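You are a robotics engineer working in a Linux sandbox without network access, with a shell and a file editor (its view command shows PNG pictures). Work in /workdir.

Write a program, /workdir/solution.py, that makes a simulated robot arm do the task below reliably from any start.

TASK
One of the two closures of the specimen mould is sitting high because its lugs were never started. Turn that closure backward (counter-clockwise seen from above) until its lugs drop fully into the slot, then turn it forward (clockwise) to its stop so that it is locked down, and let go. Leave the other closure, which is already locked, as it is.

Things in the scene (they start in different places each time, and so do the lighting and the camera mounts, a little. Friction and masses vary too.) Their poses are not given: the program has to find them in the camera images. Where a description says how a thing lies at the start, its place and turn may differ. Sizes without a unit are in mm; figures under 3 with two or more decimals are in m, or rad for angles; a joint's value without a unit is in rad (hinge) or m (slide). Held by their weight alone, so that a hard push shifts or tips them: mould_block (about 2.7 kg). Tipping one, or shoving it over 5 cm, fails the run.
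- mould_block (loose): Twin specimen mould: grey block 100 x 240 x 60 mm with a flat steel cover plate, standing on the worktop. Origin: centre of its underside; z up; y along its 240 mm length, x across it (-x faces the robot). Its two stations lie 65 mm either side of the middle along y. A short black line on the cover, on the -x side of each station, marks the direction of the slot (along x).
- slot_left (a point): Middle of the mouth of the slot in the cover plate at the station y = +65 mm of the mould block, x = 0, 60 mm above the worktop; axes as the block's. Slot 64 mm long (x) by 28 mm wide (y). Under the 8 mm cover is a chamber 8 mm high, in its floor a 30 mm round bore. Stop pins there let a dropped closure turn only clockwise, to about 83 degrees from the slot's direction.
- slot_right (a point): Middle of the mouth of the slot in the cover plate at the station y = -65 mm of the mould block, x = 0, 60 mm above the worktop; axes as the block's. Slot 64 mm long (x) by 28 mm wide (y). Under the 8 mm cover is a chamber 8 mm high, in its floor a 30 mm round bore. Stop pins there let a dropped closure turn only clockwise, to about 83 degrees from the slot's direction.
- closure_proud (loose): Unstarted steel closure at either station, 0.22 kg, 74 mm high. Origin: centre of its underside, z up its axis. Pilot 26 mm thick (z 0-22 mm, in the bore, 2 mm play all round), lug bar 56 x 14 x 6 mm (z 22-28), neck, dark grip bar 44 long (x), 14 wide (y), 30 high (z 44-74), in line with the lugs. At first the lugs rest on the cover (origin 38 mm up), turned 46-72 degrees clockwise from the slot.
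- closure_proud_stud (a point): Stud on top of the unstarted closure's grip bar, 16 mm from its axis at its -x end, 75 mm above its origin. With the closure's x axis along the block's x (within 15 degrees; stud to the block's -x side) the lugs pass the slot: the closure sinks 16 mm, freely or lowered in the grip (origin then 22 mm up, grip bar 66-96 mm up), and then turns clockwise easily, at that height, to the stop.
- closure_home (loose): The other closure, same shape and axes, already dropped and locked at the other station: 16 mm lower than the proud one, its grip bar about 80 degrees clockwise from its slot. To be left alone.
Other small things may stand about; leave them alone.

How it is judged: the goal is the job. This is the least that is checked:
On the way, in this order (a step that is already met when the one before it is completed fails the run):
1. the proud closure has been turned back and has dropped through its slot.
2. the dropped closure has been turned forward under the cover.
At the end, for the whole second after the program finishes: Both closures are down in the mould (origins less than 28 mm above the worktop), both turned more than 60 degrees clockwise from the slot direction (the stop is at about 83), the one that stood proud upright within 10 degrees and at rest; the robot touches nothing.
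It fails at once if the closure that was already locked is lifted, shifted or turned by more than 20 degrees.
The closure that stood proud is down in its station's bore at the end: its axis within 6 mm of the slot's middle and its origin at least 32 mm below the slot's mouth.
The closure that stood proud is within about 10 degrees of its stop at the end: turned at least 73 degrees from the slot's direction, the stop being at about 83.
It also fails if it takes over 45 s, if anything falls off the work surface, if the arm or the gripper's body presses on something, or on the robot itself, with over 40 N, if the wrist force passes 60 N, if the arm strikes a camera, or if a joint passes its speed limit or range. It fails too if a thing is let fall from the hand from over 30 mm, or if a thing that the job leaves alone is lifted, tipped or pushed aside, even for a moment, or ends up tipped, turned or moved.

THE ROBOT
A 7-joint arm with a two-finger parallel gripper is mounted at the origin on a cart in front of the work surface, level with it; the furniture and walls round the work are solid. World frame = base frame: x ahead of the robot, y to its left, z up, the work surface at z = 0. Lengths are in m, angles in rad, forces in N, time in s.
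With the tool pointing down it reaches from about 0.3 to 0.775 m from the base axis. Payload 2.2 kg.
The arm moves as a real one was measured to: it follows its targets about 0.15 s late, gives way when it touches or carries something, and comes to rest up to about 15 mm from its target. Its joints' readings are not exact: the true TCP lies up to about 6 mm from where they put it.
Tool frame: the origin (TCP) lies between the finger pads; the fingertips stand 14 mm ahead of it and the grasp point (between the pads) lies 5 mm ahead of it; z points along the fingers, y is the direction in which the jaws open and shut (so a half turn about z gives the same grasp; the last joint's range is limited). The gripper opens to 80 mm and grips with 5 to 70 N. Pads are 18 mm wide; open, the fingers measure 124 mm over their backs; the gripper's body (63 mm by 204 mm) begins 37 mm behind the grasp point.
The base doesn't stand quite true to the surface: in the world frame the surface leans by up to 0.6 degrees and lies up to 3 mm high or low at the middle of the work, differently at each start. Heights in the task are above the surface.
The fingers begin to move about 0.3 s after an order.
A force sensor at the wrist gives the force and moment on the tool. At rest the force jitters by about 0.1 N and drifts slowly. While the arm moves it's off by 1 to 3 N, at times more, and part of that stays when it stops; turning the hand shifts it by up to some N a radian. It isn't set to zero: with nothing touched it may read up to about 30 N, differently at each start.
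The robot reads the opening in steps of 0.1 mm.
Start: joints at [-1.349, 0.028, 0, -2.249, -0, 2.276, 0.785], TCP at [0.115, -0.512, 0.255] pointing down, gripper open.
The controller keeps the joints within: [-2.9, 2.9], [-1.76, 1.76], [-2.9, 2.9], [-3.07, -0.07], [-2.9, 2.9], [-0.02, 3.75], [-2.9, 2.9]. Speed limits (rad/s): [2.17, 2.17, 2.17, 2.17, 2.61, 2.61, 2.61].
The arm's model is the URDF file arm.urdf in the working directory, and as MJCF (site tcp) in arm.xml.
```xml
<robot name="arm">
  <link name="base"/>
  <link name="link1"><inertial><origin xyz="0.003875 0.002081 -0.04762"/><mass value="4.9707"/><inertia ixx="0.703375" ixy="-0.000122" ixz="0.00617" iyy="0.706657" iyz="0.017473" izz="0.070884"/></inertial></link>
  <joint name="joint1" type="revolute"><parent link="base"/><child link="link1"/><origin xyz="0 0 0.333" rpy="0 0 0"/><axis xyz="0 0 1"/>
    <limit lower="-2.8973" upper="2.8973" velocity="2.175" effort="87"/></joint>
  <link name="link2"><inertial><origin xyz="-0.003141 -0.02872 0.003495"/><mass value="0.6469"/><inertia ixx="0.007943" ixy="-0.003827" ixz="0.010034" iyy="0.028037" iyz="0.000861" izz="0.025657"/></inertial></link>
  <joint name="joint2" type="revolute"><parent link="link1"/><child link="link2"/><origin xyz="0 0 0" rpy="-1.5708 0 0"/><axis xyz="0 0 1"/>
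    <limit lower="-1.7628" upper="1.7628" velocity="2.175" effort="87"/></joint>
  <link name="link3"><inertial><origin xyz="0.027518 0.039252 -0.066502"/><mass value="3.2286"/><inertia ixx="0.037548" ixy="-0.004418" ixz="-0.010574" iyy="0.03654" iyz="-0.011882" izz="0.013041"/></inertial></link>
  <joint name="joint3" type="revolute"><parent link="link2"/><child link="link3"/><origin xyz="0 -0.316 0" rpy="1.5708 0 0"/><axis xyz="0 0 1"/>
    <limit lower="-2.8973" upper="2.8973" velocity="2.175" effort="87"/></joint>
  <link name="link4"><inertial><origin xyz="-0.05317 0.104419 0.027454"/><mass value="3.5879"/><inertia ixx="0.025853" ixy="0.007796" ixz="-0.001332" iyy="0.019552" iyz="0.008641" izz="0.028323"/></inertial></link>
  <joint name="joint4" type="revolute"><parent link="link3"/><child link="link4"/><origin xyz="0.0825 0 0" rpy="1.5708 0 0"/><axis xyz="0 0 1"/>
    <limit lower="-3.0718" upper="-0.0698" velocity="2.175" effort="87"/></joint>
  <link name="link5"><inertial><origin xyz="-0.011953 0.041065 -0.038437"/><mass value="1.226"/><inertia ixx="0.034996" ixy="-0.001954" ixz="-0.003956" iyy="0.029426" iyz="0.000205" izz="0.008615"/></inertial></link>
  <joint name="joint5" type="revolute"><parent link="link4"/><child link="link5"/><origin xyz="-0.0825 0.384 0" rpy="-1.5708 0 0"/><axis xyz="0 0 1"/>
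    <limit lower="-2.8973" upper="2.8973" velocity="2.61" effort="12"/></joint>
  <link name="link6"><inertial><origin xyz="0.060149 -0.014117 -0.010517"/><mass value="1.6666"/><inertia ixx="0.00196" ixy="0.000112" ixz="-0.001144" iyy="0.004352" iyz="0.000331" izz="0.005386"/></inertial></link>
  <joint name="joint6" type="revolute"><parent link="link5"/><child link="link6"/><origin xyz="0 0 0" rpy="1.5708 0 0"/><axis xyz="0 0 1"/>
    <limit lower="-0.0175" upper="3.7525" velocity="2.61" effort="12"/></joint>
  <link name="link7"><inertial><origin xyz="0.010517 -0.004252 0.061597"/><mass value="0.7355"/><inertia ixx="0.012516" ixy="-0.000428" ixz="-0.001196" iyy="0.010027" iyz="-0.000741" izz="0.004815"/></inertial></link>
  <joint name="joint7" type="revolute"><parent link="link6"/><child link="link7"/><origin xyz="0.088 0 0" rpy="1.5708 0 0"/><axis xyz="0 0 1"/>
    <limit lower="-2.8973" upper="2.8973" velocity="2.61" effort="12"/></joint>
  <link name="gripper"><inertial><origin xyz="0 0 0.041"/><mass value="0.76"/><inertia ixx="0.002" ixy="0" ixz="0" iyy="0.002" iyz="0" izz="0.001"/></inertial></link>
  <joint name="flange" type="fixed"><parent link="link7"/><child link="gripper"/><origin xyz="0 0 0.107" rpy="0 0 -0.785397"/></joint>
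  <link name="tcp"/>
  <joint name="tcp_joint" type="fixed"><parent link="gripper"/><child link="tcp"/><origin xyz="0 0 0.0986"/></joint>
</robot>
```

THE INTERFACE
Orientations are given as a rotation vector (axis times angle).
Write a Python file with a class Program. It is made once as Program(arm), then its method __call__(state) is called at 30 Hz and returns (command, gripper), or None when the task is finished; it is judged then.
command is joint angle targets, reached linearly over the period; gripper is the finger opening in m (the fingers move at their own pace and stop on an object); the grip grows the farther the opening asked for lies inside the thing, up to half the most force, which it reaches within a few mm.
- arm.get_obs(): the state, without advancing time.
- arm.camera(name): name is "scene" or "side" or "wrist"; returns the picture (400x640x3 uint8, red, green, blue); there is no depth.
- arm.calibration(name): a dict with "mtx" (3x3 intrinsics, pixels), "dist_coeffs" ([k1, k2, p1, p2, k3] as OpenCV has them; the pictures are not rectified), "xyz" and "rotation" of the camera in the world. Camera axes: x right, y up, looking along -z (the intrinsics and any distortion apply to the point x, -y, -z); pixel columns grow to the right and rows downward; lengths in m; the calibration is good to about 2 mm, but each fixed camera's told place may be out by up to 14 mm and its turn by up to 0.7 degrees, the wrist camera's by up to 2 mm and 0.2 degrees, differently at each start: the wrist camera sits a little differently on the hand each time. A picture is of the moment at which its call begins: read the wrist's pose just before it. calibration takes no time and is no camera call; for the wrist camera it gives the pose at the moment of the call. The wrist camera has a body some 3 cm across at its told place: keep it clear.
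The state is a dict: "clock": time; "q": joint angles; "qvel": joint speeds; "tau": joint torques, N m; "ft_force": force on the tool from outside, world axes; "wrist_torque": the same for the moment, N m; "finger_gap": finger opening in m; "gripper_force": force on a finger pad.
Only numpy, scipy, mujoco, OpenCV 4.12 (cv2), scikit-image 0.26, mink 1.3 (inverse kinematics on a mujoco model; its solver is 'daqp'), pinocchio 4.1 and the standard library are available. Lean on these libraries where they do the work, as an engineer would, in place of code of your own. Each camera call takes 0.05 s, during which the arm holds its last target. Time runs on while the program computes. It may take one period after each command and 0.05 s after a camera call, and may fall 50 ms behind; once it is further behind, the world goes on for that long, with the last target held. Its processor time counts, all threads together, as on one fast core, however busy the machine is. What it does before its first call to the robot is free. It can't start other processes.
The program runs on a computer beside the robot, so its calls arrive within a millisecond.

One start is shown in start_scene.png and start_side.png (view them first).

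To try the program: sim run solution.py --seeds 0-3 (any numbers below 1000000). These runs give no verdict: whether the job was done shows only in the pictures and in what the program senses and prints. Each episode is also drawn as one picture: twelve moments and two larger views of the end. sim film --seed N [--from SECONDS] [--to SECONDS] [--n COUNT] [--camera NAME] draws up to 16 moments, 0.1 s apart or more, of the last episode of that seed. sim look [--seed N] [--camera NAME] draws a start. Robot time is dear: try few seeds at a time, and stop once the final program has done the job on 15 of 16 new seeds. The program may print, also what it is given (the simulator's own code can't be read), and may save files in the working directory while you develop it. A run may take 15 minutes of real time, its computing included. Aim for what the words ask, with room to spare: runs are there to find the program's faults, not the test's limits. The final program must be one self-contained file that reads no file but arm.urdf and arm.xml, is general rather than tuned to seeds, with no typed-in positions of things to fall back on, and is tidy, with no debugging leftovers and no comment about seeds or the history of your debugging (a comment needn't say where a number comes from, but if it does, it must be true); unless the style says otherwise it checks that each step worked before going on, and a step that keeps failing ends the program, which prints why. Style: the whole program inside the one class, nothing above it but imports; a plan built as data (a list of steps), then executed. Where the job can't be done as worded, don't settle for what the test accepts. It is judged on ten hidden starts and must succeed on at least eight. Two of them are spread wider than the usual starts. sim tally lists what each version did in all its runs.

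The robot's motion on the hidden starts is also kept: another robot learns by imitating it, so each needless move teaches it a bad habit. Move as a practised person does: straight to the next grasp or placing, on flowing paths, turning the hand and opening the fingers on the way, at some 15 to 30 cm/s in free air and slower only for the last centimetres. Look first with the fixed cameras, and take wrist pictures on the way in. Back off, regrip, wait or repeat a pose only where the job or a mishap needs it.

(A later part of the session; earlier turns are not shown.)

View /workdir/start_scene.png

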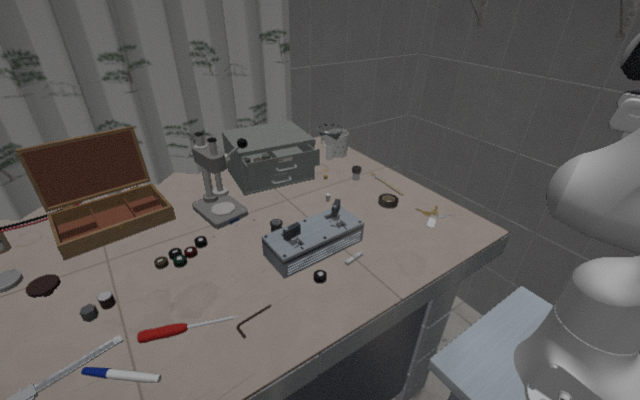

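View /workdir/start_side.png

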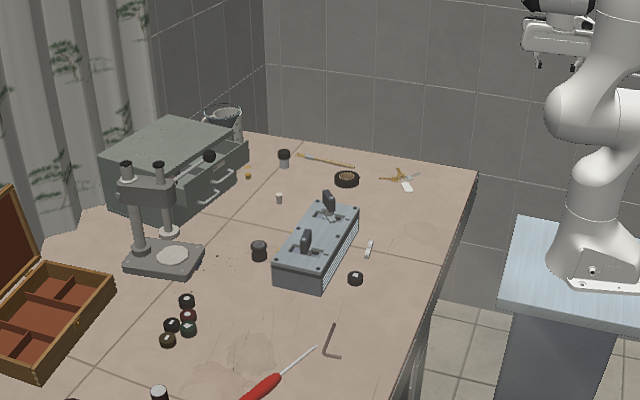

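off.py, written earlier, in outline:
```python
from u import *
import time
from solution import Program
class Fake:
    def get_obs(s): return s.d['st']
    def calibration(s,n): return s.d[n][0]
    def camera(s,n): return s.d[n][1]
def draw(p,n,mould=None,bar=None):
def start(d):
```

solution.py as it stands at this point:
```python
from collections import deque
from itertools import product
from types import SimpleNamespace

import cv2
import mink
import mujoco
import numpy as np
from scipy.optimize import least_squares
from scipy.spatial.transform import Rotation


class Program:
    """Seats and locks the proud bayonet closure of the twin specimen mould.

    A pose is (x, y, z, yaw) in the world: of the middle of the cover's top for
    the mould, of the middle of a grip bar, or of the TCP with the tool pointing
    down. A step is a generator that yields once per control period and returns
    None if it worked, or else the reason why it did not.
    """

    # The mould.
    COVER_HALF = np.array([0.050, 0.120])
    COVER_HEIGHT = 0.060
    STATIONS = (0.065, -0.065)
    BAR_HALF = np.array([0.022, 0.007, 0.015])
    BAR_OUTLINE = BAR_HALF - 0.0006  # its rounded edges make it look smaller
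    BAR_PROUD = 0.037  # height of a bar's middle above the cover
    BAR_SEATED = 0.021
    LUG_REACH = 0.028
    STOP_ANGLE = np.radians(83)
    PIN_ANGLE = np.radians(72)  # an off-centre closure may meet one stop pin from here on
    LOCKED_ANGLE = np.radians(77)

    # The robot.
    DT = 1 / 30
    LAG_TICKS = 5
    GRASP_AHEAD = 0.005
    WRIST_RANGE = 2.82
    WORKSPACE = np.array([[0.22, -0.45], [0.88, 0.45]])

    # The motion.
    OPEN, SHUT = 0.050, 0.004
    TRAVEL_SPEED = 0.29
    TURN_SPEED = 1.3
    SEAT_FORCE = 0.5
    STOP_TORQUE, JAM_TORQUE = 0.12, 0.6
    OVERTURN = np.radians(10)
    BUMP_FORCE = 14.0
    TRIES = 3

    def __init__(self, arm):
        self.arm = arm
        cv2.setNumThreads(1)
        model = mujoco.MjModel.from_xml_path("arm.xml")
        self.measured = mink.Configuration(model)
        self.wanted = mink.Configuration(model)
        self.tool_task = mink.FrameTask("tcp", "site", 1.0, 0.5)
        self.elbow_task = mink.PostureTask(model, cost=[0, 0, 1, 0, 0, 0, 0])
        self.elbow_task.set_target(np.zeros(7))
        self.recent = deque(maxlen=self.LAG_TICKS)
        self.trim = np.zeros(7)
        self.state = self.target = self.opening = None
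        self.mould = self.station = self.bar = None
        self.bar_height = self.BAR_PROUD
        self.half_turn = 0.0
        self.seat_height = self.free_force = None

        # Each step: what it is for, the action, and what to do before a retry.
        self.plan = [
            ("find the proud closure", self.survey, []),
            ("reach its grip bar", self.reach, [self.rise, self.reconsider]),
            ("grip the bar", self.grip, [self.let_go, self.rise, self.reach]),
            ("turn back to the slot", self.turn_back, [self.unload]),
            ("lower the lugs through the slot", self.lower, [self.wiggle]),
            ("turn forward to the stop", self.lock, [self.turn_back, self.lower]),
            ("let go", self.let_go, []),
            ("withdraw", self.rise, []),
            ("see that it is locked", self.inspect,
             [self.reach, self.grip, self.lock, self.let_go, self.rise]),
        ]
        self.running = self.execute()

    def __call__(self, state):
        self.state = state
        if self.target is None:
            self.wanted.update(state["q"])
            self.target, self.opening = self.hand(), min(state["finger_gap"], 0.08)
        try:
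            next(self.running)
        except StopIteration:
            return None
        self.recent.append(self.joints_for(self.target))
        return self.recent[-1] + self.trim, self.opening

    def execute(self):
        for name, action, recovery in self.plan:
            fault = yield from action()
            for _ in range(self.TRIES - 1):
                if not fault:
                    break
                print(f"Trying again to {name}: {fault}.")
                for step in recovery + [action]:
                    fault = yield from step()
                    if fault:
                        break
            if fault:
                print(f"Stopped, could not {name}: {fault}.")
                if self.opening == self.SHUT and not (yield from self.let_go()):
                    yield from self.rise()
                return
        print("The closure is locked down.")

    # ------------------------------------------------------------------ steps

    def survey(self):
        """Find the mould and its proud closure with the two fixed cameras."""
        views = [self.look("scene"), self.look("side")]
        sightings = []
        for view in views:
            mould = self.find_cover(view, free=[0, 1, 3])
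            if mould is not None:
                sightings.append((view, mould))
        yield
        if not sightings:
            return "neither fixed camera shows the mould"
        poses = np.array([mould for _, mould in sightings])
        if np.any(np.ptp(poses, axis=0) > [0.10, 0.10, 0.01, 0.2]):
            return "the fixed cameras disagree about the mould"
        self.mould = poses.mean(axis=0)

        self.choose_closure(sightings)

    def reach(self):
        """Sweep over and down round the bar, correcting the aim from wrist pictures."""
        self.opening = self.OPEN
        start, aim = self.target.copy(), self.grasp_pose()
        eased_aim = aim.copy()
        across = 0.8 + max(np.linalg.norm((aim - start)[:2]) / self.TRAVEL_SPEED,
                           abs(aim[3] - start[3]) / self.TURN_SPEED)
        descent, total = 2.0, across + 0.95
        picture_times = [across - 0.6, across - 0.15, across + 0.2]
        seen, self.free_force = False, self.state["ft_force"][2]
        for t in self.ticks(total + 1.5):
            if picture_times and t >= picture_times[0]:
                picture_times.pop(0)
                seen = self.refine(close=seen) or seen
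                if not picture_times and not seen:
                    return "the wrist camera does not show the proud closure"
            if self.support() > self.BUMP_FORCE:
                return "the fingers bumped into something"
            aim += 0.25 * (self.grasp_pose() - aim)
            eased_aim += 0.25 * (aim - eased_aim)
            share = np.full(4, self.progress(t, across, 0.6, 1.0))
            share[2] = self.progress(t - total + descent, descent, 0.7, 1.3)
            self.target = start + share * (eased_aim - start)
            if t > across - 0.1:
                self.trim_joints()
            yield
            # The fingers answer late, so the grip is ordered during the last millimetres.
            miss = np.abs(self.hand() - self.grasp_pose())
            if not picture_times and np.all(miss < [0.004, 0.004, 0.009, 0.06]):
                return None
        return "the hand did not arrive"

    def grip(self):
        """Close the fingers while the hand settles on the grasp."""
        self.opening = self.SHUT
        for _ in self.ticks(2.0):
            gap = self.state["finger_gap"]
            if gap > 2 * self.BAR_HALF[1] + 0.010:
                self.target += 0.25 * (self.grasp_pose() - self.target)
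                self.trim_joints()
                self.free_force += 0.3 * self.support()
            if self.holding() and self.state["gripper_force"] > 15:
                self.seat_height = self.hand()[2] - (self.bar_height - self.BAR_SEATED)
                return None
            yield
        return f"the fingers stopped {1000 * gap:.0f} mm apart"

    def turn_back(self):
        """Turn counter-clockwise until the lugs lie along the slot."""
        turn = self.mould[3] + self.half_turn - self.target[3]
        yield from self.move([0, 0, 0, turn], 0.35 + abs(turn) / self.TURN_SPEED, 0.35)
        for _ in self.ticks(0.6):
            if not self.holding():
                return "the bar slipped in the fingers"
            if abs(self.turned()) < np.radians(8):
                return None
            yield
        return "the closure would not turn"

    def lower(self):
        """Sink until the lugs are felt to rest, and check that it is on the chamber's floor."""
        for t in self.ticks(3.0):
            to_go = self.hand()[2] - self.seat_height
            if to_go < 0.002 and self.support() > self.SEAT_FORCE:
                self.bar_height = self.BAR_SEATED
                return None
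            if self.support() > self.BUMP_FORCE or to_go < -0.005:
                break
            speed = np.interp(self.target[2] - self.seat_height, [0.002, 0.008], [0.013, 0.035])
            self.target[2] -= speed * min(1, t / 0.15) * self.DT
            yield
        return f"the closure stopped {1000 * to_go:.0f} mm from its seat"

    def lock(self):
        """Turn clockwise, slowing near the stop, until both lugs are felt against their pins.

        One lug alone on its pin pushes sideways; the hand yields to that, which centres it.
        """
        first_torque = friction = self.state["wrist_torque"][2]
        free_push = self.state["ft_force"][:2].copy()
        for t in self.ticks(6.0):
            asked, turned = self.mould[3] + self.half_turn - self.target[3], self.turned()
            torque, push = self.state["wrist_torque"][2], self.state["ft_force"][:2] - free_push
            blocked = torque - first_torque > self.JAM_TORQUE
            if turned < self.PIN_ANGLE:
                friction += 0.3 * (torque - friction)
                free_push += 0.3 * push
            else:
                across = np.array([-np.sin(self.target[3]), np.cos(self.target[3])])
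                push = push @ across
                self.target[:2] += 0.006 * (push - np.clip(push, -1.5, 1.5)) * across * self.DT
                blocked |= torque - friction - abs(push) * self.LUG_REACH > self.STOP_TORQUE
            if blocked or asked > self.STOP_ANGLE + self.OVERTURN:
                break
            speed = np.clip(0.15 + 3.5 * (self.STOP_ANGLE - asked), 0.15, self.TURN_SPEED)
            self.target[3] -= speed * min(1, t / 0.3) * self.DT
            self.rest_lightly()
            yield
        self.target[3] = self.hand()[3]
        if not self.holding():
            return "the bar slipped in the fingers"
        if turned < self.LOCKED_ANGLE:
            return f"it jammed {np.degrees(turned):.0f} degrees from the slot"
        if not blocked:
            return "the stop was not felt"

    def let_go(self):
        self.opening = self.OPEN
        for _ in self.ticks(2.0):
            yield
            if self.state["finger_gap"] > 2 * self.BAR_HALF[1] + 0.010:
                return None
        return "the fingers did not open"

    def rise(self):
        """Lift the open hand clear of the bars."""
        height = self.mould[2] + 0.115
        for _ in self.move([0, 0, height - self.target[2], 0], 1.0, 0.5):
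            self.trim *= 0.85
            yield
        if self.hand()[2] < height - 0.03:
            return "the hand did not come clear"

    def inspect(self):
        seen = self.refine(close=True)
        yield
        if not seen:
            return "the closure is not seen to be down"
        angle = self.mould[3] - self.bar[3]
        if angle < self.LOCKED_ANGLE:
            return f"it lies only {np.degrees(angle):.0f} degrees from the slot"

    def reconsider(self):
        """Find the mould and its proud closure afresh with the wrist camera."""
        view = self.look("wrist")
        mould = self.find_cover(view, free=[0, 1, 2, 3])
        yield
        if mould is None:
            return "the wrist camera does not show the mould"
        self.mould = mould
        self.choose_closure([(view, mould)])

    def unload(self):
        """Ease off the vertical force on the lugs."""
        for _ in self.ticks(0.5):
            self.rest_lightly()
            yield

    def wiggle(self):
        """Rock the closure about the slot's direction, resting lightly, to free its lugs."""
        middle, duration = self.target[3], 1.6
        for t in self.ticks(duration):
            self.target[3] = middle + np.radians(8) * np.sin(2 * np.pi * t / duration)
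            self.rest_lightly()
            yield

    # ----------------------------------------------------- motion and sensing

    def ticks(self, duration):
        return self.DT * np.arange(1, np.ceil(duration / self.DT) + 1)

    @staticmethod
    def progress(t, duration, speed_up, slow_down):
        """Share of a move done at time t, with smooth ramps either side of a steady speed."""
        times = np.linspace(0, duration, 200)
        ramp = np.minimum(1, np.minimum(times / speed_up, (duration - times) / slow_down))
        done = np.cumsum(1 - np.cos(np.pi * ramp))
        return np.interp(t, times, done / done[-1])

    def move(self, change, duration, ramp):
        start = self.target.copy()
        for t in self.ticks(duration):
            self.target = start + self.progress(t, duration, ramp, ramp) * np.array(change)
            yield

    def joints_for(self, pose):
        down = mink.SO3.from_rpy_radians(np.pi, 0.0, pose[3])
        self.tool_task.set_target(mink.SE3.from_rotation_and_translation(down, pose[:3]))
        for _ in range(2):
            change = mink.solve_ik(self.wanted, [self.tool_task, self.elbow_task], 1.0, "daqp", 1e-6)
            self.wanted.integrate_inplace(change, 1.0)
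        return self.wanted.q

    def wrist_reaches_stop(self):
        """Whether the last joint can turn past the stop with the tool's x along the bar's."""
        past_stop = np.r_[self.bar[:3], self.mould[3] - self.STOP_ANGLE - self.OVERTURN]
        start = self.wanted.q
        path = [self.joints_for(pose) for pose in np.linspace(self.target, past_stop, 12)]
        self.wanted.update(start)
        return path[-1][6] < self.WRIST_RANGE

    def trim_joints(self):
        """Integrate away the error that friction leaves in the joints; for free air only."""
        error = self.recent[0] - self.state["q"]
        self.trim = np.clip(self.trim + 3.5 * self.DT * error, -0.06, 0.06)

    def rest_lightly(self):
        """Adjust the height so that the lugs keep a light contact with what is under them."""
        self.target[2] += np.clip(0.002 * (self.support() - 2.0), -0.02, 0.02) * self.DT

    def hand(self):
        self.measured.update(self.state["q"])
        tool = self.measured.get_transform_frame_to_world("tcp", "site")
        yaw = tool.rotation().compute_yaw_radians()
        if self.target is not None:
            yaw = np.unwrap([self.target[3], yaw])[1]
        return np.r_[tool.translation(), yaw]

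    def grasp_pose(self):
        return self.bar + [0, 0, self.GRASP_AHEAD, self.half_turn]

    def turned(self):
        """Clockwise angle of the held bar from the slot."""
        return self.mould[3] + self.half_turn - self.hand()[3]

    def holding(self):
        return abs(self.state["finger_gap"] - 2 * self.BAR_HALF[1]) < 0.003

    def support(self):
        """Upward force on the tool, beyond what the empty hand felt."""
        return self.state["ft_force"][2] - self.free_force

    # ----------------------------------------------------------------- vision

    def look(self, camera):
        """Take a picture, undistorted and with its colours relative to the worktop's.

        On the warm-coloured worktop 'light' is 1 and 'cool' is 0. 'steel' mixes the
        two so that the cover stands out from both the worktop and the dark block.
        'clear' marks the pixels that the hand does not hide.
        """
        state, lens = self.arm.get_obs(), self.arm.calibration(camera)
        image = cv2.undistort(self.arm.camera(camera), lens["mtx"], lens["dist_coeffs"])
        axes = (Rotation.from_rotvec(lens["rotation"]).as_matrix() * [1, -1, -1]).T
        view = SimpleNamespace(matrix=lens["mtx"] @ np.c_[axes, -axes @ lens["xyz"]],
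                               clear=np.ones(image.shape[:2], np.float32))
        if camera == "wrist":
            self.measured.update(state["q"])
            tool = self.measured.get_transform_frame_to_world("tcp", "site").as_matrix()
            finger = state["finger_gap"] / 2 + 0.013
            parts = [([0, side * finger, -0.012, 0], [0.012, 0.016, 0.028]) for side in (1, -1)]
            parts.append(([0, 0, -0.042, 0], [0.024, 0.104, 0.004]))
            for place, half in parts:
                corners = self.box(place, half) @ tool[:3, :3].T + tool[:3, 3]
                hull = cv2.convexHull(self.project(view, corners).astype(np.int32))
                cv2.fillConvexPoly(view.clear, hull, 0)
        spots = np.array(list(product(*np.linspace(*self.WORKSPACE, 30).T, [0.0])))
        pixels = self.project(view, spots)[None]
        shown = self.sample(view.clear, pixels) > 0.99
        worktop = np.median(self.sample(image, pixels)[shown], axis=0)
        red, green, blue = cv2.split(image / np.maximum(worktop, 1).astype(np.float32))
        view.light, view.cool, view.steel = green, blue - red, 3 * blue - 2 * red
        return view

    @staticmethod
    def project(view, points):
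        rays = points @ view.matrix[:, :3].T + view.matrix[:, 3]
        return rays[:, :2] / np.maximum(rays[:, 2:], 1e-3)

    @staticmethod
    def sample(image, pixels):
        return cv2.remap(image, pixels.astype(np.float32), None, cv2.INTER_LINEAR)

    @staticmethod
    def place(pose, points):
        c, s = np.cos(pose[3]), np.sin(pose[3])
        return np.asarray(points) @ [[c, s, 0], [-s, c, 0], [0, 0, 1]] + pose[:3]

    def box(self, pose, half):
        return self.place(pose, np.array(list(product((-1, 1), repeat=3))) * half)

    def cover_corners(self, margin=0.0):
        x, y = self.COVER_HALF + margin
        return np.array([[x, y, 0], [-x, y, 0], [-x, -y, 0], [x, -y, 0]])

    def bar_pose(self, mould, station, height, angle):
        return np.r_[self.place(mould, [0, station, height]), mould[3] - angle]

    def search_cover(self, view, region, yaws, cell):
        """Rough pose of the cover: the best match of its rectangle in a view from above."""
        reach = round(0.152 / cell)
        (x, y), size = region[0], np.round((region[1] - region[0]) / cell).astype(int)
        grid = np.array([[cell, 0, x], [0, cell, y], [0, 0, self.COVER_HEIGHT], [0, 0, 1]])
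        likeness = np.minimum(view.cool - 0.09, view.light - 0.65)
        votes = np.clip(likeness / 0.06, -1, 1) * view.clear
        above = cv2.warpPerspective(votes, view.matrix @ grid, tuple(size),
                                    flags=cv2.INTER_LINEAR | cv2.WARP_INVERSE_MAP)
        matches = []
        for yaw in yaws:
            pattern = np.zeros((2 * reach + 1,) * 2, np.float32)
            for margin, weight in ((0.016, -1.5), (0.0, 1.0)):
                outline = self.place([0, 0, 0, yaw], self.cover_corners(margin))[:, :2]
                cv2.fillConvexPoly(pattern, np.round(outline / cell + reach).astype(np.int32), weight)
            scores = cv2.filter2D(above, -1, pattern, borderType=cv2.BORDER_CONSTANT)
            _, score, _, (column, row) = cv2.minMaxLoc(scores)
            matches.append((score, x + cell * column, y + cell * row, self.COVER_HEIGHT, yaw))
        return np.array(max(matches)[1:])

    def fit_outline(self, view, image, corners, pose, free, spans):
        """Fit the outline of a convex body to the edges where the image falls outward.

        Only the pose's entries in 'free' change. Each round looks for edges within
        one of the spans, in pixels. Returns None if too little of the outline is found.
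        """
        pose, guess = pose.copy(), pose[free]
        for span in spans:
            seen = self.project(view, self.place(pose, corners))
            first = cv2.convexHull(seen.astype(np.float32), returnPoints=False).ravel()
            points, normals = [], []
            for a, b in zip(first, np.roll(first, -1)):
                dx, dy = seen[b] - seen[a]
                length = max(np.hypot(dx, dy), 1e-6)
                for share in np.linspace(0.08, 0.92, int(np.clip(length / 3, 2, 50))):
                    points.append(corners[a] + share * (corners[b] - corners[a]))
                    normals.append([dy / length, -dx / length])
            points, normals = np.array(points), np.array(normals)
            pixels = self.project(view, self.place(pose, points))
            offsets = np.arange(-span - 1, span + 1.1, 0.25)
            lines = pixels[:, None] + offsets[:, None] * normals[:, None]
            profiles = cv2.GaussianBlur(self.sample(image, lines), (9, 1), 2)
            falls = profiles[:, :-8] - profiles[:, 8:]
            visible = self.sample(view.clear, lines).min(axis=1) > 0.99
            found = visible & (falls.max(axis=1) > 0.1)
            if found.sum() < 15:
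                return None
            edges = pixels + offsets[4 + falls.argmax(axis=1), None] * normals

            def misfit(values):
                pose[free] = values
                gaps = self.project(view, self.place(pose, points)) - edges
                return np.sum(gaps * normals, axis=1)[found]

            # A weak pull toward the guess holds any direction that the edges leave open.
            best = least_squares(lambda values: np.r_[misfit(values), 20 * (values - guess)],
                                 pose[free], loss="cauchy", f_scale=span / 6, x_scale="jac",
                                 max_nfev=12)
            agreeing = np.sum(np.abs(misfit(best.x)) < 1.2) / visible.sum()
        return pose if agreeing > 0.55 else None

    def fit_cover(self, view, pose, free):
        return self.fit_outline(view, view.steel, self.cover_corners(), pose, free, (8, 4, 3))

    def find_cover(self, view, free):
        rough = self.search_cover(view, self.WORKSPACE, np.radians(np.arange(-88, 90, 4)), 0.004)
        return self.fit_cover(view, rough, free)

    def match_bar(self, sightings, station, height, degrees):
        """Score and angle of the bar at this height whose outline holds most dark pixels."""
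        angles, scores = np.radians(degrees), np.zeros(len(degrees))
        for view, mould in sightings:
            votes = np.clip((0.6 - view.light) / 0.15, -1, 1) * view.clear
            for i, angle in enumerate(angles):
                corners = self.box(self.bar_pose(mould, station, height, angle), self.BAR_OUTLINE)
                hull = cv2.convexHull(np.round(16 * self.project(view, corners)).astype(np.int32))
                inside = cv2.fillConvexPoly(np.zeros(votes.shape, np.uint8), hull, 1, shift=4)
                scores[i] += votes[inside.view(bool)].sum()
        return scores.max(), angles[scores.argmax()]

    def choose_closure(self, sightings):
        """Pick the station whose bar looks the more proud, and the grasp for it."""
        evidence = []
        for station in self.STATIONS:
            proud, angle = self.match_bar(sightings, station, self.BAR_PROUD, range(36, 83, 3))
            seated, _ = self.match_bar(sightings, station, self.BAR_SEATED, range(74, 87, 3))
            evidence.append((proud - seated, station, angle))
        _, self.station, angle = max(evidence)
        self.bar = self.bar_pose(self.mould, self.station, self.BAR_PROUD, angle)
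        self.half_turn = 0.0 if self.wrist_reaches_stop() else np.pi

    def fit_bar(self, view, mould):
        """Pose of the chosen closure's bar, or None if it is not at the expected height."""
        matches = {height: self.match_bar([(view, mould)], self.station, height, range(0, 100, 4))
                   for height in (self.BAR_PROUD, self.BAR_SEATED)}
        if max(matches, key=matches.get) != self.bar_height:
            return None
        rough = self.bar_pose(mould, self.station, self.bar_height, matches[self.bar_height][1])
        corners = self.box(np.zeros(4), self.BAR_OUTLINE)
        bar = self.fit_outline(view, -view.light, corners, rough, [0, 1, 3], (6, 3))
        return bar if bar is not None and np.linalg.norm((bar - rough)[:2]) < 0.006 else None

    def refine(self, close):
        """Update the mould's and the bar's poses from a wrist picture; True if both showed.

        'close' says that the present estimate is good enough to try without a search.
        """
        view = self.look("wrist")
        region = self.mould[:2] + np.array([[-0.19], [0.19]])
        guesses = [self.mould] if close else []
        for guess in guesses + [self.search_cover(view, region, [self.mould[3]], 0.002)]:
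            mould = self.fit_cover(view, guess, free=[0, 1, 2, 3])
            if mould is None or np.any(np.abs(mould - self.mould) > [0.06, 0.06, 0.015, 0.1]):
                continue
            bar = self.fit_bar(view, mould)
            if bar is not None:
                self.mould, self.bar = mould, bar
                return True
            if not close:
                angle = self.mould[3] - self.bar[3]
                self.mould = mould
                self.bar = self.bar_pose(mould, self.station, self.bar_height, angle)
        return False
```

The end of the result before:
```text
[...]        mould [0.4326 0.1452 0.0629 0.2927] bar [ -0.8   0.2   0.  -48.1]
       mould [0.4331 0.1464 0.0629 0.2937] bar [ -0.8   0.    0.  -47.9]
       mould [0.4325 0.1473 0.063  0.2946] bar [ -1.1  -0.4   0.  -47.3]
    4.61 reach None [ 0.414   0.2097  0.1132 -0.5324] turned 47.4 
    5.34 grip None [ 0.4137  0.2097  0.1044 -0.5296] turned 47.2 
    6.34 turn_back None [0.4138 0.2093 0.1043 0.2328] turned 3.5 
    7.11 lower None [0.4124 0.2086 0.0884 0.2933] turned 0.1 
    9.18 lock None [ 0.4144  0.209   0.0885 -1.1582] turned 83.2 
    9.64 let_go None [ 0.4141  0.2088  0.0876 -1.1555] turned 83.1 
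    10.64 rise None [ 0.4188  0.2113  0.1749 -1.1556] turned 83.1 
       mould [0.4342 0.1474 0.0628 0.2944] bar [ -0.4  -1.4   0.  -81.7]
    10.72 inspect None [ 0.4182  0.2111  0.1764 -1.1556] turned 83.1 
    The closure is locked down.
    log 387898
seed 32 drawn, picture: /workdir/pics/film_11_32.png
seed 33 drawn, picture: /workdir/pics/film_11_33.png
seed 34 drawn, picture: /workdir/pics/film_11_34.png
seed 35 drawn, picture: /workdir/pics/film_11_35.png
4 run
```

```bash
cd /workdir; sim run dev.py --seeds 15; cat dev.py - > fault.py <<'E'
Dev=Program
class Program(Dev):
    """Injected faults: wrong station at first, lugs 24 deg off the slot once, lock abandoned early once."""
    n1=n2=n3=0
    def choose_closure(s,si):
        Dev.choose_closure(s,si); s.n1+=1
        if s.n1==1:
            s.station*=-1; s.bar=s.bar_pose(s.mould,s.station,s.BAR_PROUD,1.0)
    def turn_back(s):
        s.n2+=1
        if s.n2==1:
            yield from s.move([0,0,0,s.mould[3]+s.half_turn-s.target[3]-np.radians(19)],1.0,.35); return
        return (yield from Dev.turn_back(s))
    def lock(s):
        s.n3+=1
        if s.n3==1:
            yield from s.move([0,0,0,-.6],1.2,.35); return
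        return (yield from Dev.lock(s))
E
sim run fault.py --seeds 36
```

```text
seed 15: ran (12.09 s, 0.09 s of it while the program computed)
  peaks (forces smoothed over 0.04 s; joint_speed as a share of its limit): {'wrist_N': 3.33, 'joint_speed': 0.5}
  printed:
    0.23 survey None [ 0.1155 -0.512   0.2529 -1.349 ] turned 240.7 (array([ 0.4744,  0.2135,  0.06  , -0.289 ]), 0.065, array([ 0.493 ,  0.2758,  0.097 , -1.2838]), 3.141592653589793)
       mould [ 0.4936  0.2087  0.0661 -0.2404] bar None
       mould [ 0.4947  0.2043  0.0631 -0.2466] bar [ -1.    1.4   0.  -62.8]
       mould [ 0.4938  0.2037  0.0626 -0.2518] bar [ -1.1   0.2   0.  -60.7]
    4.81 reach None [0.5099 0.2685 0.1125 1.83  ] turned 60.7 
    5.54 grip None [0.5101 0.2676 0.1043 1.8243] turned 61.0 
    6.71 turn_back None [0.5097 0.2676 0.1032 2.7861] turned 5.9 
    7.44 lower None [0.5093 0.2677 0.0884 2.8548] turned 2.0 
    9.24 lock None [0.5095 0.2677 0.0882 1.4454] turned 82.8 
    9.71 let_go None [0.5089 0.2673 0.0864 1.4356] turned 83.3 
    10.71 rise None [0.5137 0.2699 0.1752 1.4355] turned 83.3 
       mould [ 0.4932  0.2039  0.0632 -0.2509] bar [ -0.8  -0.2   0.  -81.4]
    10.79 inspect None [0.5132 0.2697 0.1759 1.4355] turned 83.4 
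    The closure is locked down.
    log 515789
seed 15 drawn, picture: /workdir/pics/film_12_15.png
1 run
seed 36: ran (20.27 s, 0.2 s of it while the program computed)
  peaks (forces smoothed over 0.04 s; joint_speed as a share of its limit): {'wrist_N': 15.34, 'joint_speed': 0.41}
  printed:
    0.28 survey None [ 0.1155 -0.5121  0.253  -1.349 ] turned 73.8 (array([ 0.5635,  0.0238,  0.06  , -0.0613]), 0.065, array([ 0.5675,  0.0886,  0.097 , -1.0613]), 0.0)
       mould [ 0.5736  0.0208  0.064  -0.0338] bar None
       mould [ 0.5743  0.0211  0.0647 -0.0368] bar None
       mould [ 0.5737  0.0219  0.0644 -0.0367] bar None
    3.95 reach the wrist camera does not show the proud closure [ 0.5729  0.0839  0.1516 -1.0244] turned 56.6 
    Trying again to reach its grip bar: the wrist camera does not show the proud closure.
    5.00 rise None [ 0.5798  0.0861  0.1745 -1.0293] turned 56.9 
    5.13 reconsider None [ 0.5794  0.0861  0.1749 -1.0293] turned 56.9 
       mould [ 0.5734  0.0215  0.0653 -0.0365] bar [ -0.7   0.5   0.  -49.3]
       mould [ 0.5711  0.0219  0.0646 -0.0362] bar [ -0.8   0.5   0.  -47.3]
       mould [ 0.5709  0.0223  0.0647 -0.034 ] bar [ -1.4   0.5   0.  -47.9]
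    6.98 reach None [ 0.5685 -0.0422  0.1152 -0.8619] turned 47.4 
    7.72 grip None [ 0.5672 -0.0421  0.1064 -0.8616] turned 47.4 
    8.72 turn_back None [ 0.5672 -0.042   0.1064 -0.4175] turned 22.0 
    9.48 lower the closure stopped 15 mm from its seat [ 0.5676 -0.042   0.1054 -0.376 ] turned 19.6 
    Trying again to lower the lugs through the slot: the closure stopped 15 mm from its seat.
    11.08 wiggle None [ 0.5655 -0.0423  0.0905 -0.4516] turned 23.9 
    11.08 lower None [ 0.5655 -0.0423  0.0905 -0.4516] turned 23.9 
    12.28 lock None [ 0.5656 -0.0427  0.0904 -0.8991] turned 49.6 
    12.75 let_go None [ 0.5653 -0.0426  0.0895 -0.9366] turned 51.7 
    13.75 rise None [ 0.5718 -0.0433  0.177  -0.9444] turned 52.2 
       mould [ 0.5714  0.0211  0.0649 -0.0381] bar [ -2.7  -1.2   0.  -51.1]
    13.83 inspect it lies only 51 degrees from the slot [ 0.5713 -0.0432  0.1777 -0.9444] turned 51.9 
    Trying again to see that it is locked: it lies only 51 degrees from the slot.
       mould [ 0.5713  0.0213  0.0646 -0.038 ] bar [ -2.6  -1.1   0.  -51.5]
       mould [ 0.5702  0.0222  0.0635 -0.0346] bar [ -1.9  -0.3   0.  -50.1]
       mould [ 0.5697  0.0229  0.0634 -0.0323] bar [ -2.2  -0.3   0.  -50.5]
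    15.32 reach None [ 0.5664 -0.0436  0.0981 -0.9148] turned 50.6 
    16.05 grip None [ 0.5658 -0.0424  0.0891 -0.9098] turned 50.3 
    17.42 lock None [ 0.5679 -0.0426  0.089  -1.4826] turned 83.1 
    17.88 let_go None [ 0.566  -0.0424  0.0862 -1.4808] turned 83.0 
    18.88 rise None [ 0.5698 -0.0427  0.1755 -1.4811] turned 83.0 
       mould [ 0.5708  0.0218  0.0638 -0.0332] bar [ -0.4  -1.6   0.  -81.8]
    18.97 inspect None [ 0.5693 -0.0426  0.1762 -1.481 ] turned 83.0 
    The closure is locked down.
    log 348403
seed 36 drawn, picture: /workdir/pics/film_13_36.png
1 run
```

```bash
cd /workdir; python - <<'E'
s=open('solution.py').read()
s=s.replace('''        print("The closure is locked down.")''','''        angle = np.degrees(self.mould[3] - self.bar[3])
        print(f"The closure is locked down, {angle:.0f} degrees from the slot.")''')
s=s.replace('''    def inspect(self):
''','''    def inspect(self):
        """Check in a wrist picture that the bar is low and turned to the stop."""
''')
open('solution.py','w').write(s)
E
sed -n 1,285p solution.py; sim run solution.py --seeds 1000-1007
```

```text
from collections import deque
from itertools import product
from types import SimpleNamespace

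import cv2
import mink
import mujoco
import numpy as np
from scipy.optimize import least_squares
from scipy.spatial.transform import Rotation


class Program:
    """Seats and locks the proud bayonet closure of the twin specimen mould.

    A pose is (x, y, z, yaw) in the world: of the middle of the cover's top for
    the mould, of the middle of a grip bar, or of the TCP with the tool pointing
    down. A step is a generator that yields once per control period and returns
    None if it worked, or else the reason why it did not.
    """

    # The mould.
    COVER_HALF = np.array([0.050, 0.120])
    COVER_HEIGHT = 0.060
    STATIONS = (0.065, -0.065)
    BAR_HALF = np.array([0.022, 0.007, 0.015])
    BAR_OUTLINE = BAR_HALF - 0.0006  # its rounded edges make it look smaller
    BAR_PROUD = 0.037  # height of a bar's middle above the cover
    BAR_SEATED = 0.021
    LUG_REACH = 0.028
    STOP_ANGLE = np.radians(83)
    PIN_ANGLE = np.radians(72)  # an off-centre closure may meet one stop pin from here on
    LOCKED_ANGLE = np.radians(77)

    # The robot.
    DT = 1 / 30
    LAG_TICKS = 5
    GRASP_AHEAD = 0.005
    WRIST_RANGE = 2.82
    WORKSPACE = np.array([[0.22, -0.45], [0.88, 0.45]])

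    # The motion.
    OPEN, SHUT = 0.050, 0.004
    TRAVEL_SPEED = 0.29
    TURN_SPEED = 1.3
    SEAT_FORCE = 0.5
    STOP_TORQUE, JAM_TORQUE = 0.12, 0.6
    OVERTURN = np.radians(10)
    BUMP_FORCE = 14.0
    TRIES = 3

    def __init__(self, arm):
        self.arm = arm
        cv2.setNumThreads(1)
        model = mujoco.MjModel.from_xml_path("arm.xml")
        self.measured = mink.Configuration(model)
        self.wanted = mink.Configuration(model)
        self.tool_task = mink.FrameTask("tcp", "site", 1.0, 0.5)
        self.elbow_task = mink.PostureTask(model, cost=[0, 0, 1, 0, 0, 0, 0])
        self.elbow_task.set_target(np.zeros(7))
        self.recent = deque(maxlen=self.LAG_TICKS)
        self.trim = np.zeros(7)
        self.state = self.target = self.opening = None
        self.mould = self.station = self.bar = None
        self.bar_height = self.BAR_PROUD
        self.half_turn = 0.0
        self.seat_height = self.free_force = None

        # Each step: what it is for, the action, and what to do before a retry.
        self.plan = [
            ("find the proud closure", self.survey, []),
            ("reach its grip bar", self.reach, [self.rise, self.reconsider]),
            ("grip the bar", self.grip, [self.let_go, self.rise, self.reach]),
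            ("turn back to the slot", self.turn_back, [self.unload]),
            ("lower the lugs through the slot", self.lower, [self.wiggle]),
            ("turn forward to the stop", self.lock, [self.turn_back, self.lower]),
            ("let go", self.let_go, []),
            ("withdraw", self.rise, []),
            ("see that it is locked", self.inspect,
             [self.reach, self.grip, self.lock, self.let_go, self.rise]),
        ]
        self.running = self.execute()

    def __call__(self, state):
        self.state = state
        if self.target is None:
            self.wanted.update(state["q"])
            self.target, self.opening = self.hand(), min(state["finger_gap"], 0.08)
        try:
            next(self.running)
        except StopIteration:
            return None
        self.recent.append(self.joints_for(self.target))
        return self.recent[-1] + self.trim, self.opening

    def execute(self):
        for name, action, recovery in self.plan:
            fault = yield from action()
            for _ in range(self.TRIES - 1):
                if not fault:
                    break
                print(f"Trying again to {name}: {fault}.")
                for step in recovery + [action]:
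                    fault = yield from step()
                    if fault:
                        break
            if fault:
                print(f"Stopped, could not {name}: {fault}.")
                if self.opening == self.SHUT and not (yield from self.let_go()):
                    yield from self.rise()
                return
        angle = np.degrees(self.mould[3] - self.bar[3])
        print(f"The closure is locked down, {angle:.0f} degrees from the slot.")

    # ------------------------------------------------------------------ steps

    def survey(self):
        """Find the mould and its proud closure with the two fixed cameras."""
        views = [self.look("scene"), self.look("side")]
        sightings = []
        for view in views:
            mould = self.find_cover(view, free=[0, 1, 3])
            if mould is not None:
                sightings.append((view, mould))
        yield
        if not sightings:
            return "neither fixed camera shows the mould"
        poses = np.array([mould for _, mould in sightings])
        if np.any(np.ptp(poses, axis=0) > [0.10, 0.10, 0.01, 0.2]):
            return "the fixed cameras disagree about the mould"
        self.mould = poses.mean(axis=0)

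        self.choose_closure(sightings)

    def reach(self):
        """Sweep over and down round the bar, correcting the aim from wrist pictures."""
        self.opening = self.OPEN
        start, aim = self.target.copy(), self.grasp_pose()
        eased_aim = aim.copy()
        across = 0.8 + max(np.linalg.norm((aim - start)[:2]) / self.TRAVEL_SPEED,
                           abs(aim[3] - start[3]) / self.TURN_SPEED)
        descent, total = 2.0, across + 0.95
        picture_times = [across - 0.6, across - 0.15, across + 0.2]
        seen, self.free_force = False, self.state["ft_force"][2]
        for t in self.ticks(total + 1.5):
            if picture_times and t >= picture_times[0]:
                picture_times.pop(0)
                seen = self.refine(close=seen) or seen
                if not picture_times and not seen:
                    return "the wrist camera does not show the proud closure"
            if self.support() > self.BUMP_FORCE:
                return "the fingers bumped into something"
            aim += 0.25 * (self.grasp_pose() - aim)
            eased_aim += 0.25 * (aim - eased_aim)
            share = np.full(4, self.progress(t, across, 0.6, 1.0))
            share[2] = self.progress(t - total + descent, descent, 0.7, 1.3)
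            self.target = start + share * (eased_aim - start)
            if t > across - 0.1:
                self.trim_joints()
            yield
            # The fingers answer late, so the grip is ordered during the last millimetres.
            miss = np.abs(self.hand() - self.grasp_pose())
            if not picture_times and np.all(miss < [0.004, 0.004, 0.009, 0.06]):
                return None
        return "the hand did not arrive"

    def grip(self):
        """Close the fingers while the hand settles on the grasp."""
        self.opening = self.SHUT
        for _ in self.ticks(2.0):
            gap = self.state["finger_gap"]
            if gap > 2 * self.BAR_HALF[1] + 0.010:
                self.target += 0.25 * (self.grasp_pose() - self.target)
                self.trim_joints()
                self.free_force += 0.3 * self.support()
            if self.holding() and self.state["gripper_force"] > 15:
                self.seat_height = self.hand()[2] - (self.bar_height - self.BAR_SEATED)
                return None
            yield
        return f"the fingers stopped {1000 * gap:.0f} mm apart"

    def turn_back(self):
        """Turn counter-clockwise until the lugs lie along the slot."""
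        turn = self.mould[3] + self.half_turn - self.target[3]
        yield from self.move([0, 0, 0, turn], 0.35 + abs(turn) / self.TURN_SPEED, 0.35)
        for _ in self.ticks(0.6):
            if not self.holding():
                return "the bar slipped in the fingers"
            if abs(self.turned()) < np.radians(8):
                return None
            yield
        return "the closure would not turn"

    def lower(self):
        """Sink until the lugs are felt to rest, and check that it is on the chamber's floor."""
        for t in self.ticks(3.0):
            to_go = self.hand()[2] - self.seat_height
            if to_go < 0.002 and self.support() > self.SEAT_FORCE:
                self.bar_height = self.BAR_SEATED
                return None
            if self.support() > self.BUMP_FORCE or to_go < -0.005:
                break
            speed = np.interp(self.target[2] - self.seat_height, [0.002, 0.008], [0.013, 0.035])
            self.target[2] -= speed * min(1, t / 0.15) * self.DT
            yield
        return f"the closure stopped {1000 * to_go:.0f} mm from its seat"

    def lock(self):
        """Turn clockwise, slowing near the stop, until both lugs are felt against their pins.

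        One lug alone on its pin pushes sideways; the hand yields to that, which centres it.
        """
        first_torque = friction = self.state["wrist_torque"][2]
        free_push = self.state["ft_force"][:2].copy()
        for t in self.ticks(6.0):
            asked, turned = self.mould[3] + self.half_turn - self.target[3], self.turned()
            torque, push = self.state["wrist_torque"][2], self.state["ft_force"][:2] - free_push
            blocked = torque - first_torque > self.JAM_TORQUE
            if turned < self.PIN_ANGLE:
                friction += 0.3 * (torque - friction)
                free_push += 0.3 * push
            else:
                across = np.array([-np.sin(self.target[3]), np.cos(self.target[3])])
                push = push @ across
                self.target[:2] += 0.006 * (push - np.clip(push, -1.5, 1.5)) * across * self.DT
                blocked |= torque - friction - abs(push) * self.LUG_REACH > self.STOP_TORQUE
            if blocked or asked > self.STOP_ANGLE + self.OVERTURN:
                break
            speed = np.clip(0.15 + 3.5 * (self.STOP_ANGLE - asked), 0.15, self.TURN_SPEED)
            self.target[3] -= speed * min(1, t / 0.3) * self.DT
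            self.rest_lightly()
            yield
        self.target[3] = self.hand()[3]
        if not self.holding():
            return "the bar slipped in the fingers"
        if turned < self.LOCKED_ANGLE:
            return f"it jammed {np.degrees(turned):.0f} degrees from the slot"
        if not blocked:
            return "the stop was not felt"

    def let_go(self):
        self.opening = self.OPEN
        for _ in self.ticks(2.0):
            yield
            if self.state["finger_gap"] > 2 * self.BAR_HALF[1] + 0.010:
                return None
        return "the fingers did not open"

    def rise(self):
        """Lift the open hand clear of the bars."""
        height = self.mould[2] + 0.115
        for _ in self.move([0, 0, height - self.target[2], 0], 1.0, 0.5):
            self.trim *= 0.85
            yield
        if self.hand()[2] < height - 0.03:
            return "the hand did not come clear"

    def inspect(self):
        """Check in a wrist picture that the bar is low and turned to the stop."""
        seen = self.refine(close=True)
        yield
        if not seen:
            return "the closure is not seen to be down"
        angle = self.mould[3] - self.bar[3]
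        if angle < self.LOCKED_ANGLE:
            return f"it lies only {np.degrees(angle):.0f} degrees from the slot"

    def reconsider(self):
        """Find the mould and its proud closure afresh with the wrist camera."""
        view = self.look("wrist")
        mould = self.find_cover(view, free=[0, 1, 2, 3])
        yield
        if mould is None:
            return "the wrist camera does not show the mould"
        self.mould = mould
        self.choose_closure([(view, mould)])

    def unload(self):
        """Ease off the vertical force on the lugs."""
        for _ in self.ticks(0.5):
            self.rest_lightly()
            yield

    def wiggle(self):
        """Rock the closure about the slot's direction, resting lightly, to free its lugs."""
seed 1000: ran (12.03 s, 0.13 s of it while the program computed)
  peaks (forces smoothed over 0.04 s; joint_speed as a share of its limit): {'wrist_N': 3.68, 'joint_speed': 0.5}
  printed:
    The closure is locked down, 83 degrees from the slot.
seed 1001: ran (11.93 s, 0.13 s of it while the program computed)
  peaks (forces smoothed over 0.04 s; joint_speed as a share of its limit): {'wrist_N': 3.6, 'joint_speed': 0.5}
  printed:
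    The closure is locked down, 82 degrees from the slot.
seed 1002: ran (11.98 s, 0.12 s of it while the program computed)
  peaks (forces smoothed over 0.04 s; joint_speed as a share of its limit): {'wrist_N': 8.89, 'joint_speed': 0.5}
  printed:
    The closure is locked down, 82 degrees from the slot.
seed 1003: ran (11.73 s, 0.13 s of it while the program computed)
  peaks (forces smoothed over 0.04 s; joint_speed as a share of its limit): {'wrist_N': 4.76, 'joint_speed': 0.5}
  printed:
    The closure is locked down, 82 degrees from the slot.
seed 1004: ran (12.07 s, 0.23 s of it while the program computed)
  peaks (forces smoothed over 0.04 s; joint_speed as a share of its limit): {'wrist_N': 4.33, 'joint_speed': 0.5}
  printed:
    The closure is locked down, 83 degrees from the slot.
seed 1005: ran (12.17 s, 0.14 s of it while the program computed)
  peaks (forces smoothed over 0.04 s; joint_speed as a share of its limit): {'wrist_N': 10.05, 'joint_speed': 0.5}
  printed:
    The closure is locked down, 82 degrees from the slot.
seed 1006: ran (12.28 s, 0.25 s of it while the program computed)
  peaks (forces smoothed over 0.04 s; joint_speed as a share of its limit): {'wrist_N': 11.3, 'joint_speed': 0.5}
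  printed:
    The closure is locked down, 82 degrees from the slot.
seed 1007: ran (12.02 s, 0.12 s of it while the program computed)
  peaks (forces smoothed over 0.04 s; joint_speed as a share of its limit): {'wrist_N': 3.31, 'joint_speed': 0.5}
  printed:
    The closure is locked down, 82 degrees from the slot.
seed 1000 drawn, picture: /workdir/pics/film_21_1000.png
seed 1001 drawn, picture: /workdir/pics/film_21_1001.png
seed 1002 drawn, picture: /workdir/pics/film_21_1002.png
seed 1003 drawn, picture: /workdir/pics/film_21_1003.png
seed 1004 drawn, picture: /workdir/pics/film_21_1004.png
seed 1005 drawn, picture: /workdir/pics/film_21_1005.png
seed 1006 drawn, picture: /workdir/pics/film_21_1006.png
seed 1007 drawn, picture: /workdir/pics/film_21_1007.png
8 run
```

```bash
cd /workdir; sim run solution.py --seeds 1008-1015 | grep -v -e drawn -e printed; sim tally | tail -4; python - <<'E'
from off import *
I=[cv2.resize(cv2.imread(glob.glob(f'pics/film_*_{s}.png')[0])[675:,:,::-1],(480,180),interpolation=cv2.INTER_AREA) for s in range(1000,1016)]
I=[]
for s in range(1000,1016):
    a=cv2.imread(glob.glob(f'pics/film_*_{s}.png')[0])[675:,:,::-1]
    I.append(np.hstack([cv2.resize(a[:,130:470],(181,240),interpolation=cv2.INTER_AREA),a[110:350,790:1010]]))
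sheet(I,4)
d=pickle.load(open('data/start_290083.pkl','rb')); p=start(d); q0=d['st']['q']; t0=p.target.copy(); worst=[]
lo,hi=p.wanted.model.jnt_range.T
for x in(.38,.52,.68):
 for y in(-.15,.1,.3):
  for a in(-45,-30,-15,0,20,45):
   for k in p.STATIONS:
    p.wanted.update(q0); p.target=t0.copy(); p.mould=np.array([x,y,.06,np.radians(a)]); p.bar=p.bar_pose(p.mould,k,.037,.8)
    p.half_turn=0 if p.wrist_reaches_stop() else np.pi; g=p.grasp_pose()
    T=.8+max(np.linalg.norm((g-t0)[:2])/.29,abs(g[3]-t0[3])/1.3); Q=[]
    for t in p.ticks(T+.95):
        sh=np.full(4,p.progress(t,T,.6,1)); sh[2]=p.progress(t-T-.95+2,2,.7,1.3); Q.append(p.joints_for(t0+sh*(g-t0)))
    v=(np.abs(np.diff(Q,axis=0)).max(0)*30/([2.17]*4+[2.61]*3)).max()
    for b in(0,45,90): Q.append(p.joints_for(np.r_[g[:3],p.mould[3]+p.half_turn-np.radians(b)]))
    Q=np.array(Q); worst.append((min((Q-lo).min(),(hi-Q).min()),v,x,y,a,k))
w=np.array(sorted(worst)); print(w[:4], w[:,1].max())
E
```

View /workdir/m.png

```text
seed 1008: ran (12.47 s, 0.21 s of it while the program computed)
  peaks (forces smoothed over 0.04 s; joint_speed as a share of its limit): {'wrist_N': 9.68, 'joint_speed': 0.5}
    The closure is locked down, 82 degrees from the slot.
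seed 1009: ran (12.22 s, 0.12 s of it while the program computed)
  peaks (forces smoothed over 0.04 s; joint_speed as a share of its limit): {'wrist_N': 9.05, 'joint_speed': 0.5}
    The closure is locked down, 83 degrees from the slot.
seed 1010: ran (12.06 s, 0.19 s of it while the program computed)
  peaks (forces smoothed over 0.04 s; joint_speed as a share of its limit): {'wrist_N': 4.42, 'joint_speed': 0.5}
    The closure is locked down, 82 degrees from the slot.
seed 1011: ran (11.82 s, 0.09 s of it while the program computed)
  peaks (forces smoothed over 0.04 s; joint_speed as a share of its limit): {'wrist_N': 5.04, 'joint_speed': 0.5}
    The closure is locked down, 81 degrees from the slot.
seed 1012: ran (12.26 s, 0.16 s of it while the program computed)
  peaks (forces smoothed over 0.04 s; joint_speed as a share of its limit): {'wrist_N': 10.08, 'joint_speed': 0.5}
    The closure is locked down, 82 degrees from the slot.
seed 1013: ran (11.86 s, 0.16 s of it while the program computed)
  peaks (forces smoothed over 0.04 s; joint_speed as a share of its limit): {'wrist_N': 11.12, 'joint_speed': 0.5}
    The closure is locked down, 81 degrees from the slot.
seed 1014: ran (11.91 s, 0.11 s of it while the program computed)
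  peaks (forces smoothed over 0.04 s; joint_speed as a share of its limit): {'wrist_N': 3.74, 'joint_speed': 0.5}
    The closure is locked down, 82 degrees from the slot.
seed 1015: ran (12.11 s, 0.14 s of it while the program computed)
  peaks (forces smoothed over 0.04 s; joint_speed as a share of its limit): {'wrist_N': 5.08, 'joint_speed': 0.5}
    The closure is locked down, 82 degrees from the slot.
8 run
version 4, dev.py: 3 runs, on seeds 31-33; peak wrist force 13 N, highest fall 0 mm, largest shift of a thing to be left alone 1 mm
version 5, dev.py: 5 runs, on seeds 15,32-35; peak wrist force 13 N, highest fall 0 mm, largest shift of a thing to be left alone 0 mm
version 6, fault.py: 1 runs, on seeds 36; peak wrist force 15 N, highest fall 0 mm, largest shift of a thing to be left alone 0 mm
version 7, solution.py as it stands: 16 runs, on seeds 1000-1015; peak wrist force 11 N, highest fall 0 mm, largest shift of a thing to be left alone 0 mm
[[  0.       0.5606   0.38     0.3     45.       0.065 ]
 [  0.0074   0.5384   0.38     0.3     20.       0.065 ]
 [  0.0155   0.5312   0.38     0.3    -45.      -0.065 ]
 [  0.0323   0.5169   0.38     0.3      0.       0.065 ]] 0.6446816523867539
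```

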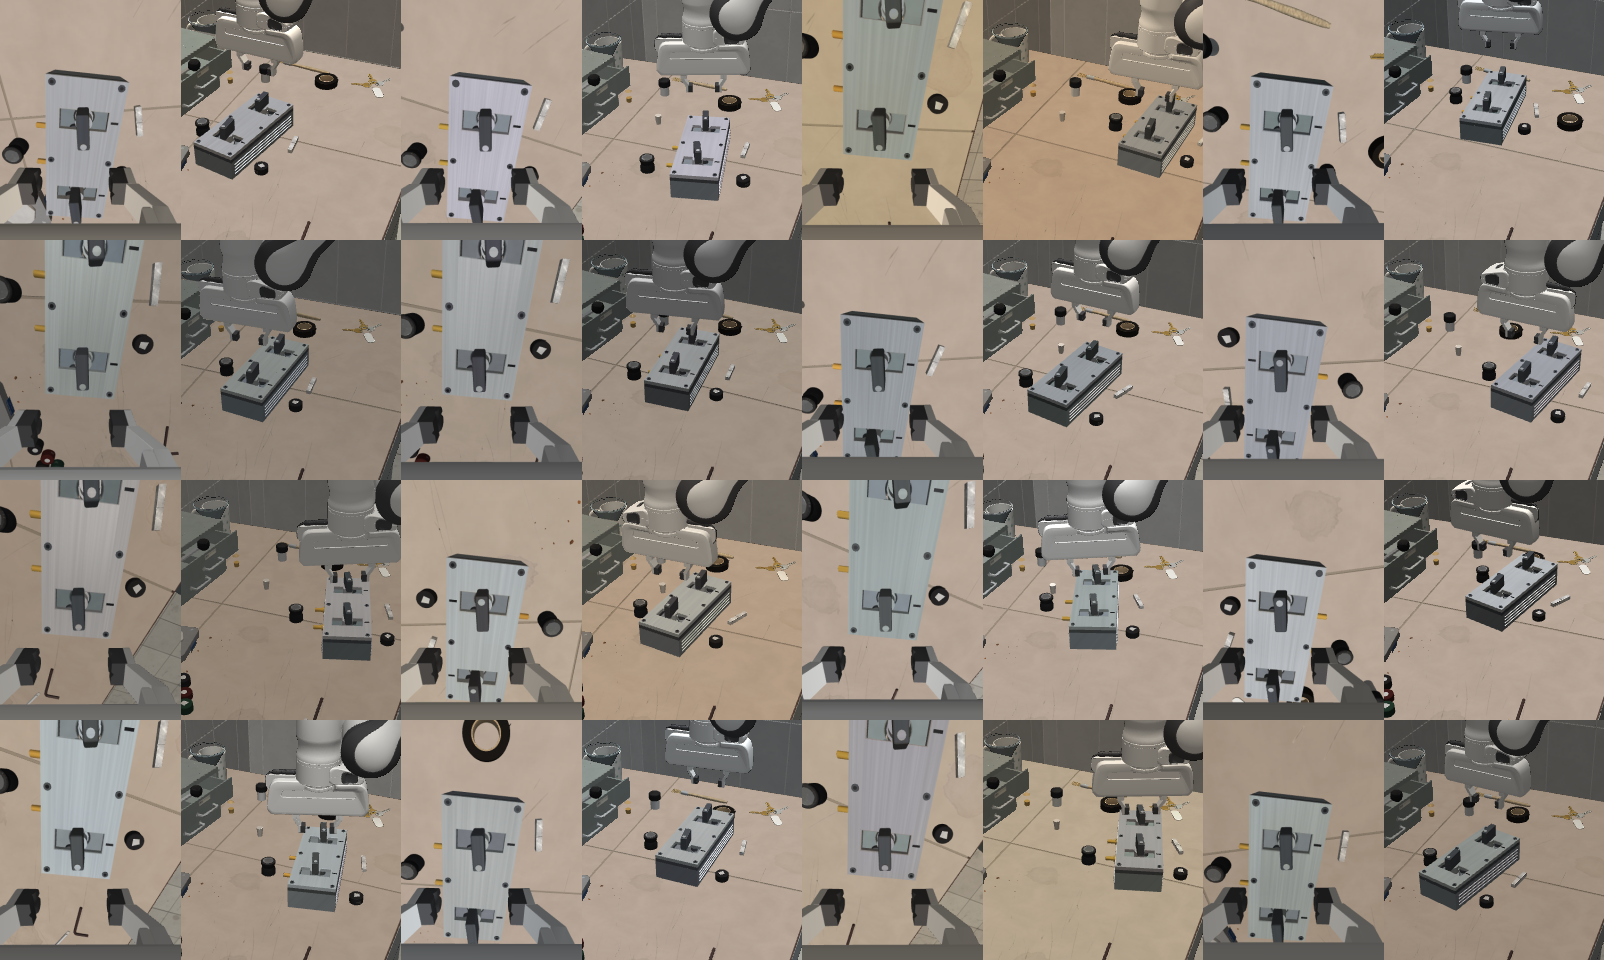

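```bash
cd /workdir; python - <<'E'
from off import *
d=pickle.load(open('data/start_290083.pkl','rb')); p=start(d); q0=d['st']['q']; t0=p.target.copy(); lo,hi=p.wanted.model.jnt_range.T
for x,y in((.42,.21),(.40,.25),(.38,.27),(.38,.30)):
    p.wanted.update(q0); p.mould=np.array([x,y,.06,.35]); p.bar=p.bar_pose(p.mould,.065,.037,.8); g=p.grasp_pose()
    X=[t0+u*(g-t0)*[1,1,0,1] for u in np.linspace(0,1,80)]; Q=np.array([p.joints_for(v) for v in X]); m=np.minimum(Q-lo,hi-Q).min(0)
    print(x,y,'joint',m.argmin()+1,'margin %.3f'%m.min(),'min radius %.3f'%min(np.hypot(*v[:2]) for v in X))
E
rm -rf probe0.py probe1.py dev.py dbg.py fault.py off.py off2.py meas.py surv.py replay.py show.py u.py tail.txt m.png looks data __pycache__; ls; sim tally | tail -1
```

```text
0.42 0.21 joint 4 margin 0.092 min radius 0.282
0.4 0.25 joint 4 margin 0.050 min radius 0.266
0.38 0.27 joint 4 margin 0.018 min radius 0.252
0.38 0.3 joint 4 margin 0.007 min radius 0.248
arm.urdf
arm.xml
pics
solution.py
start_scene.png
start_side.png
version 7, solution.py as it stands: 16 runs, on seeds 1000-1015; peak wrist force 11 N, highest fall 0 mm, largest shift of a thing to be left alone 0 mm
```

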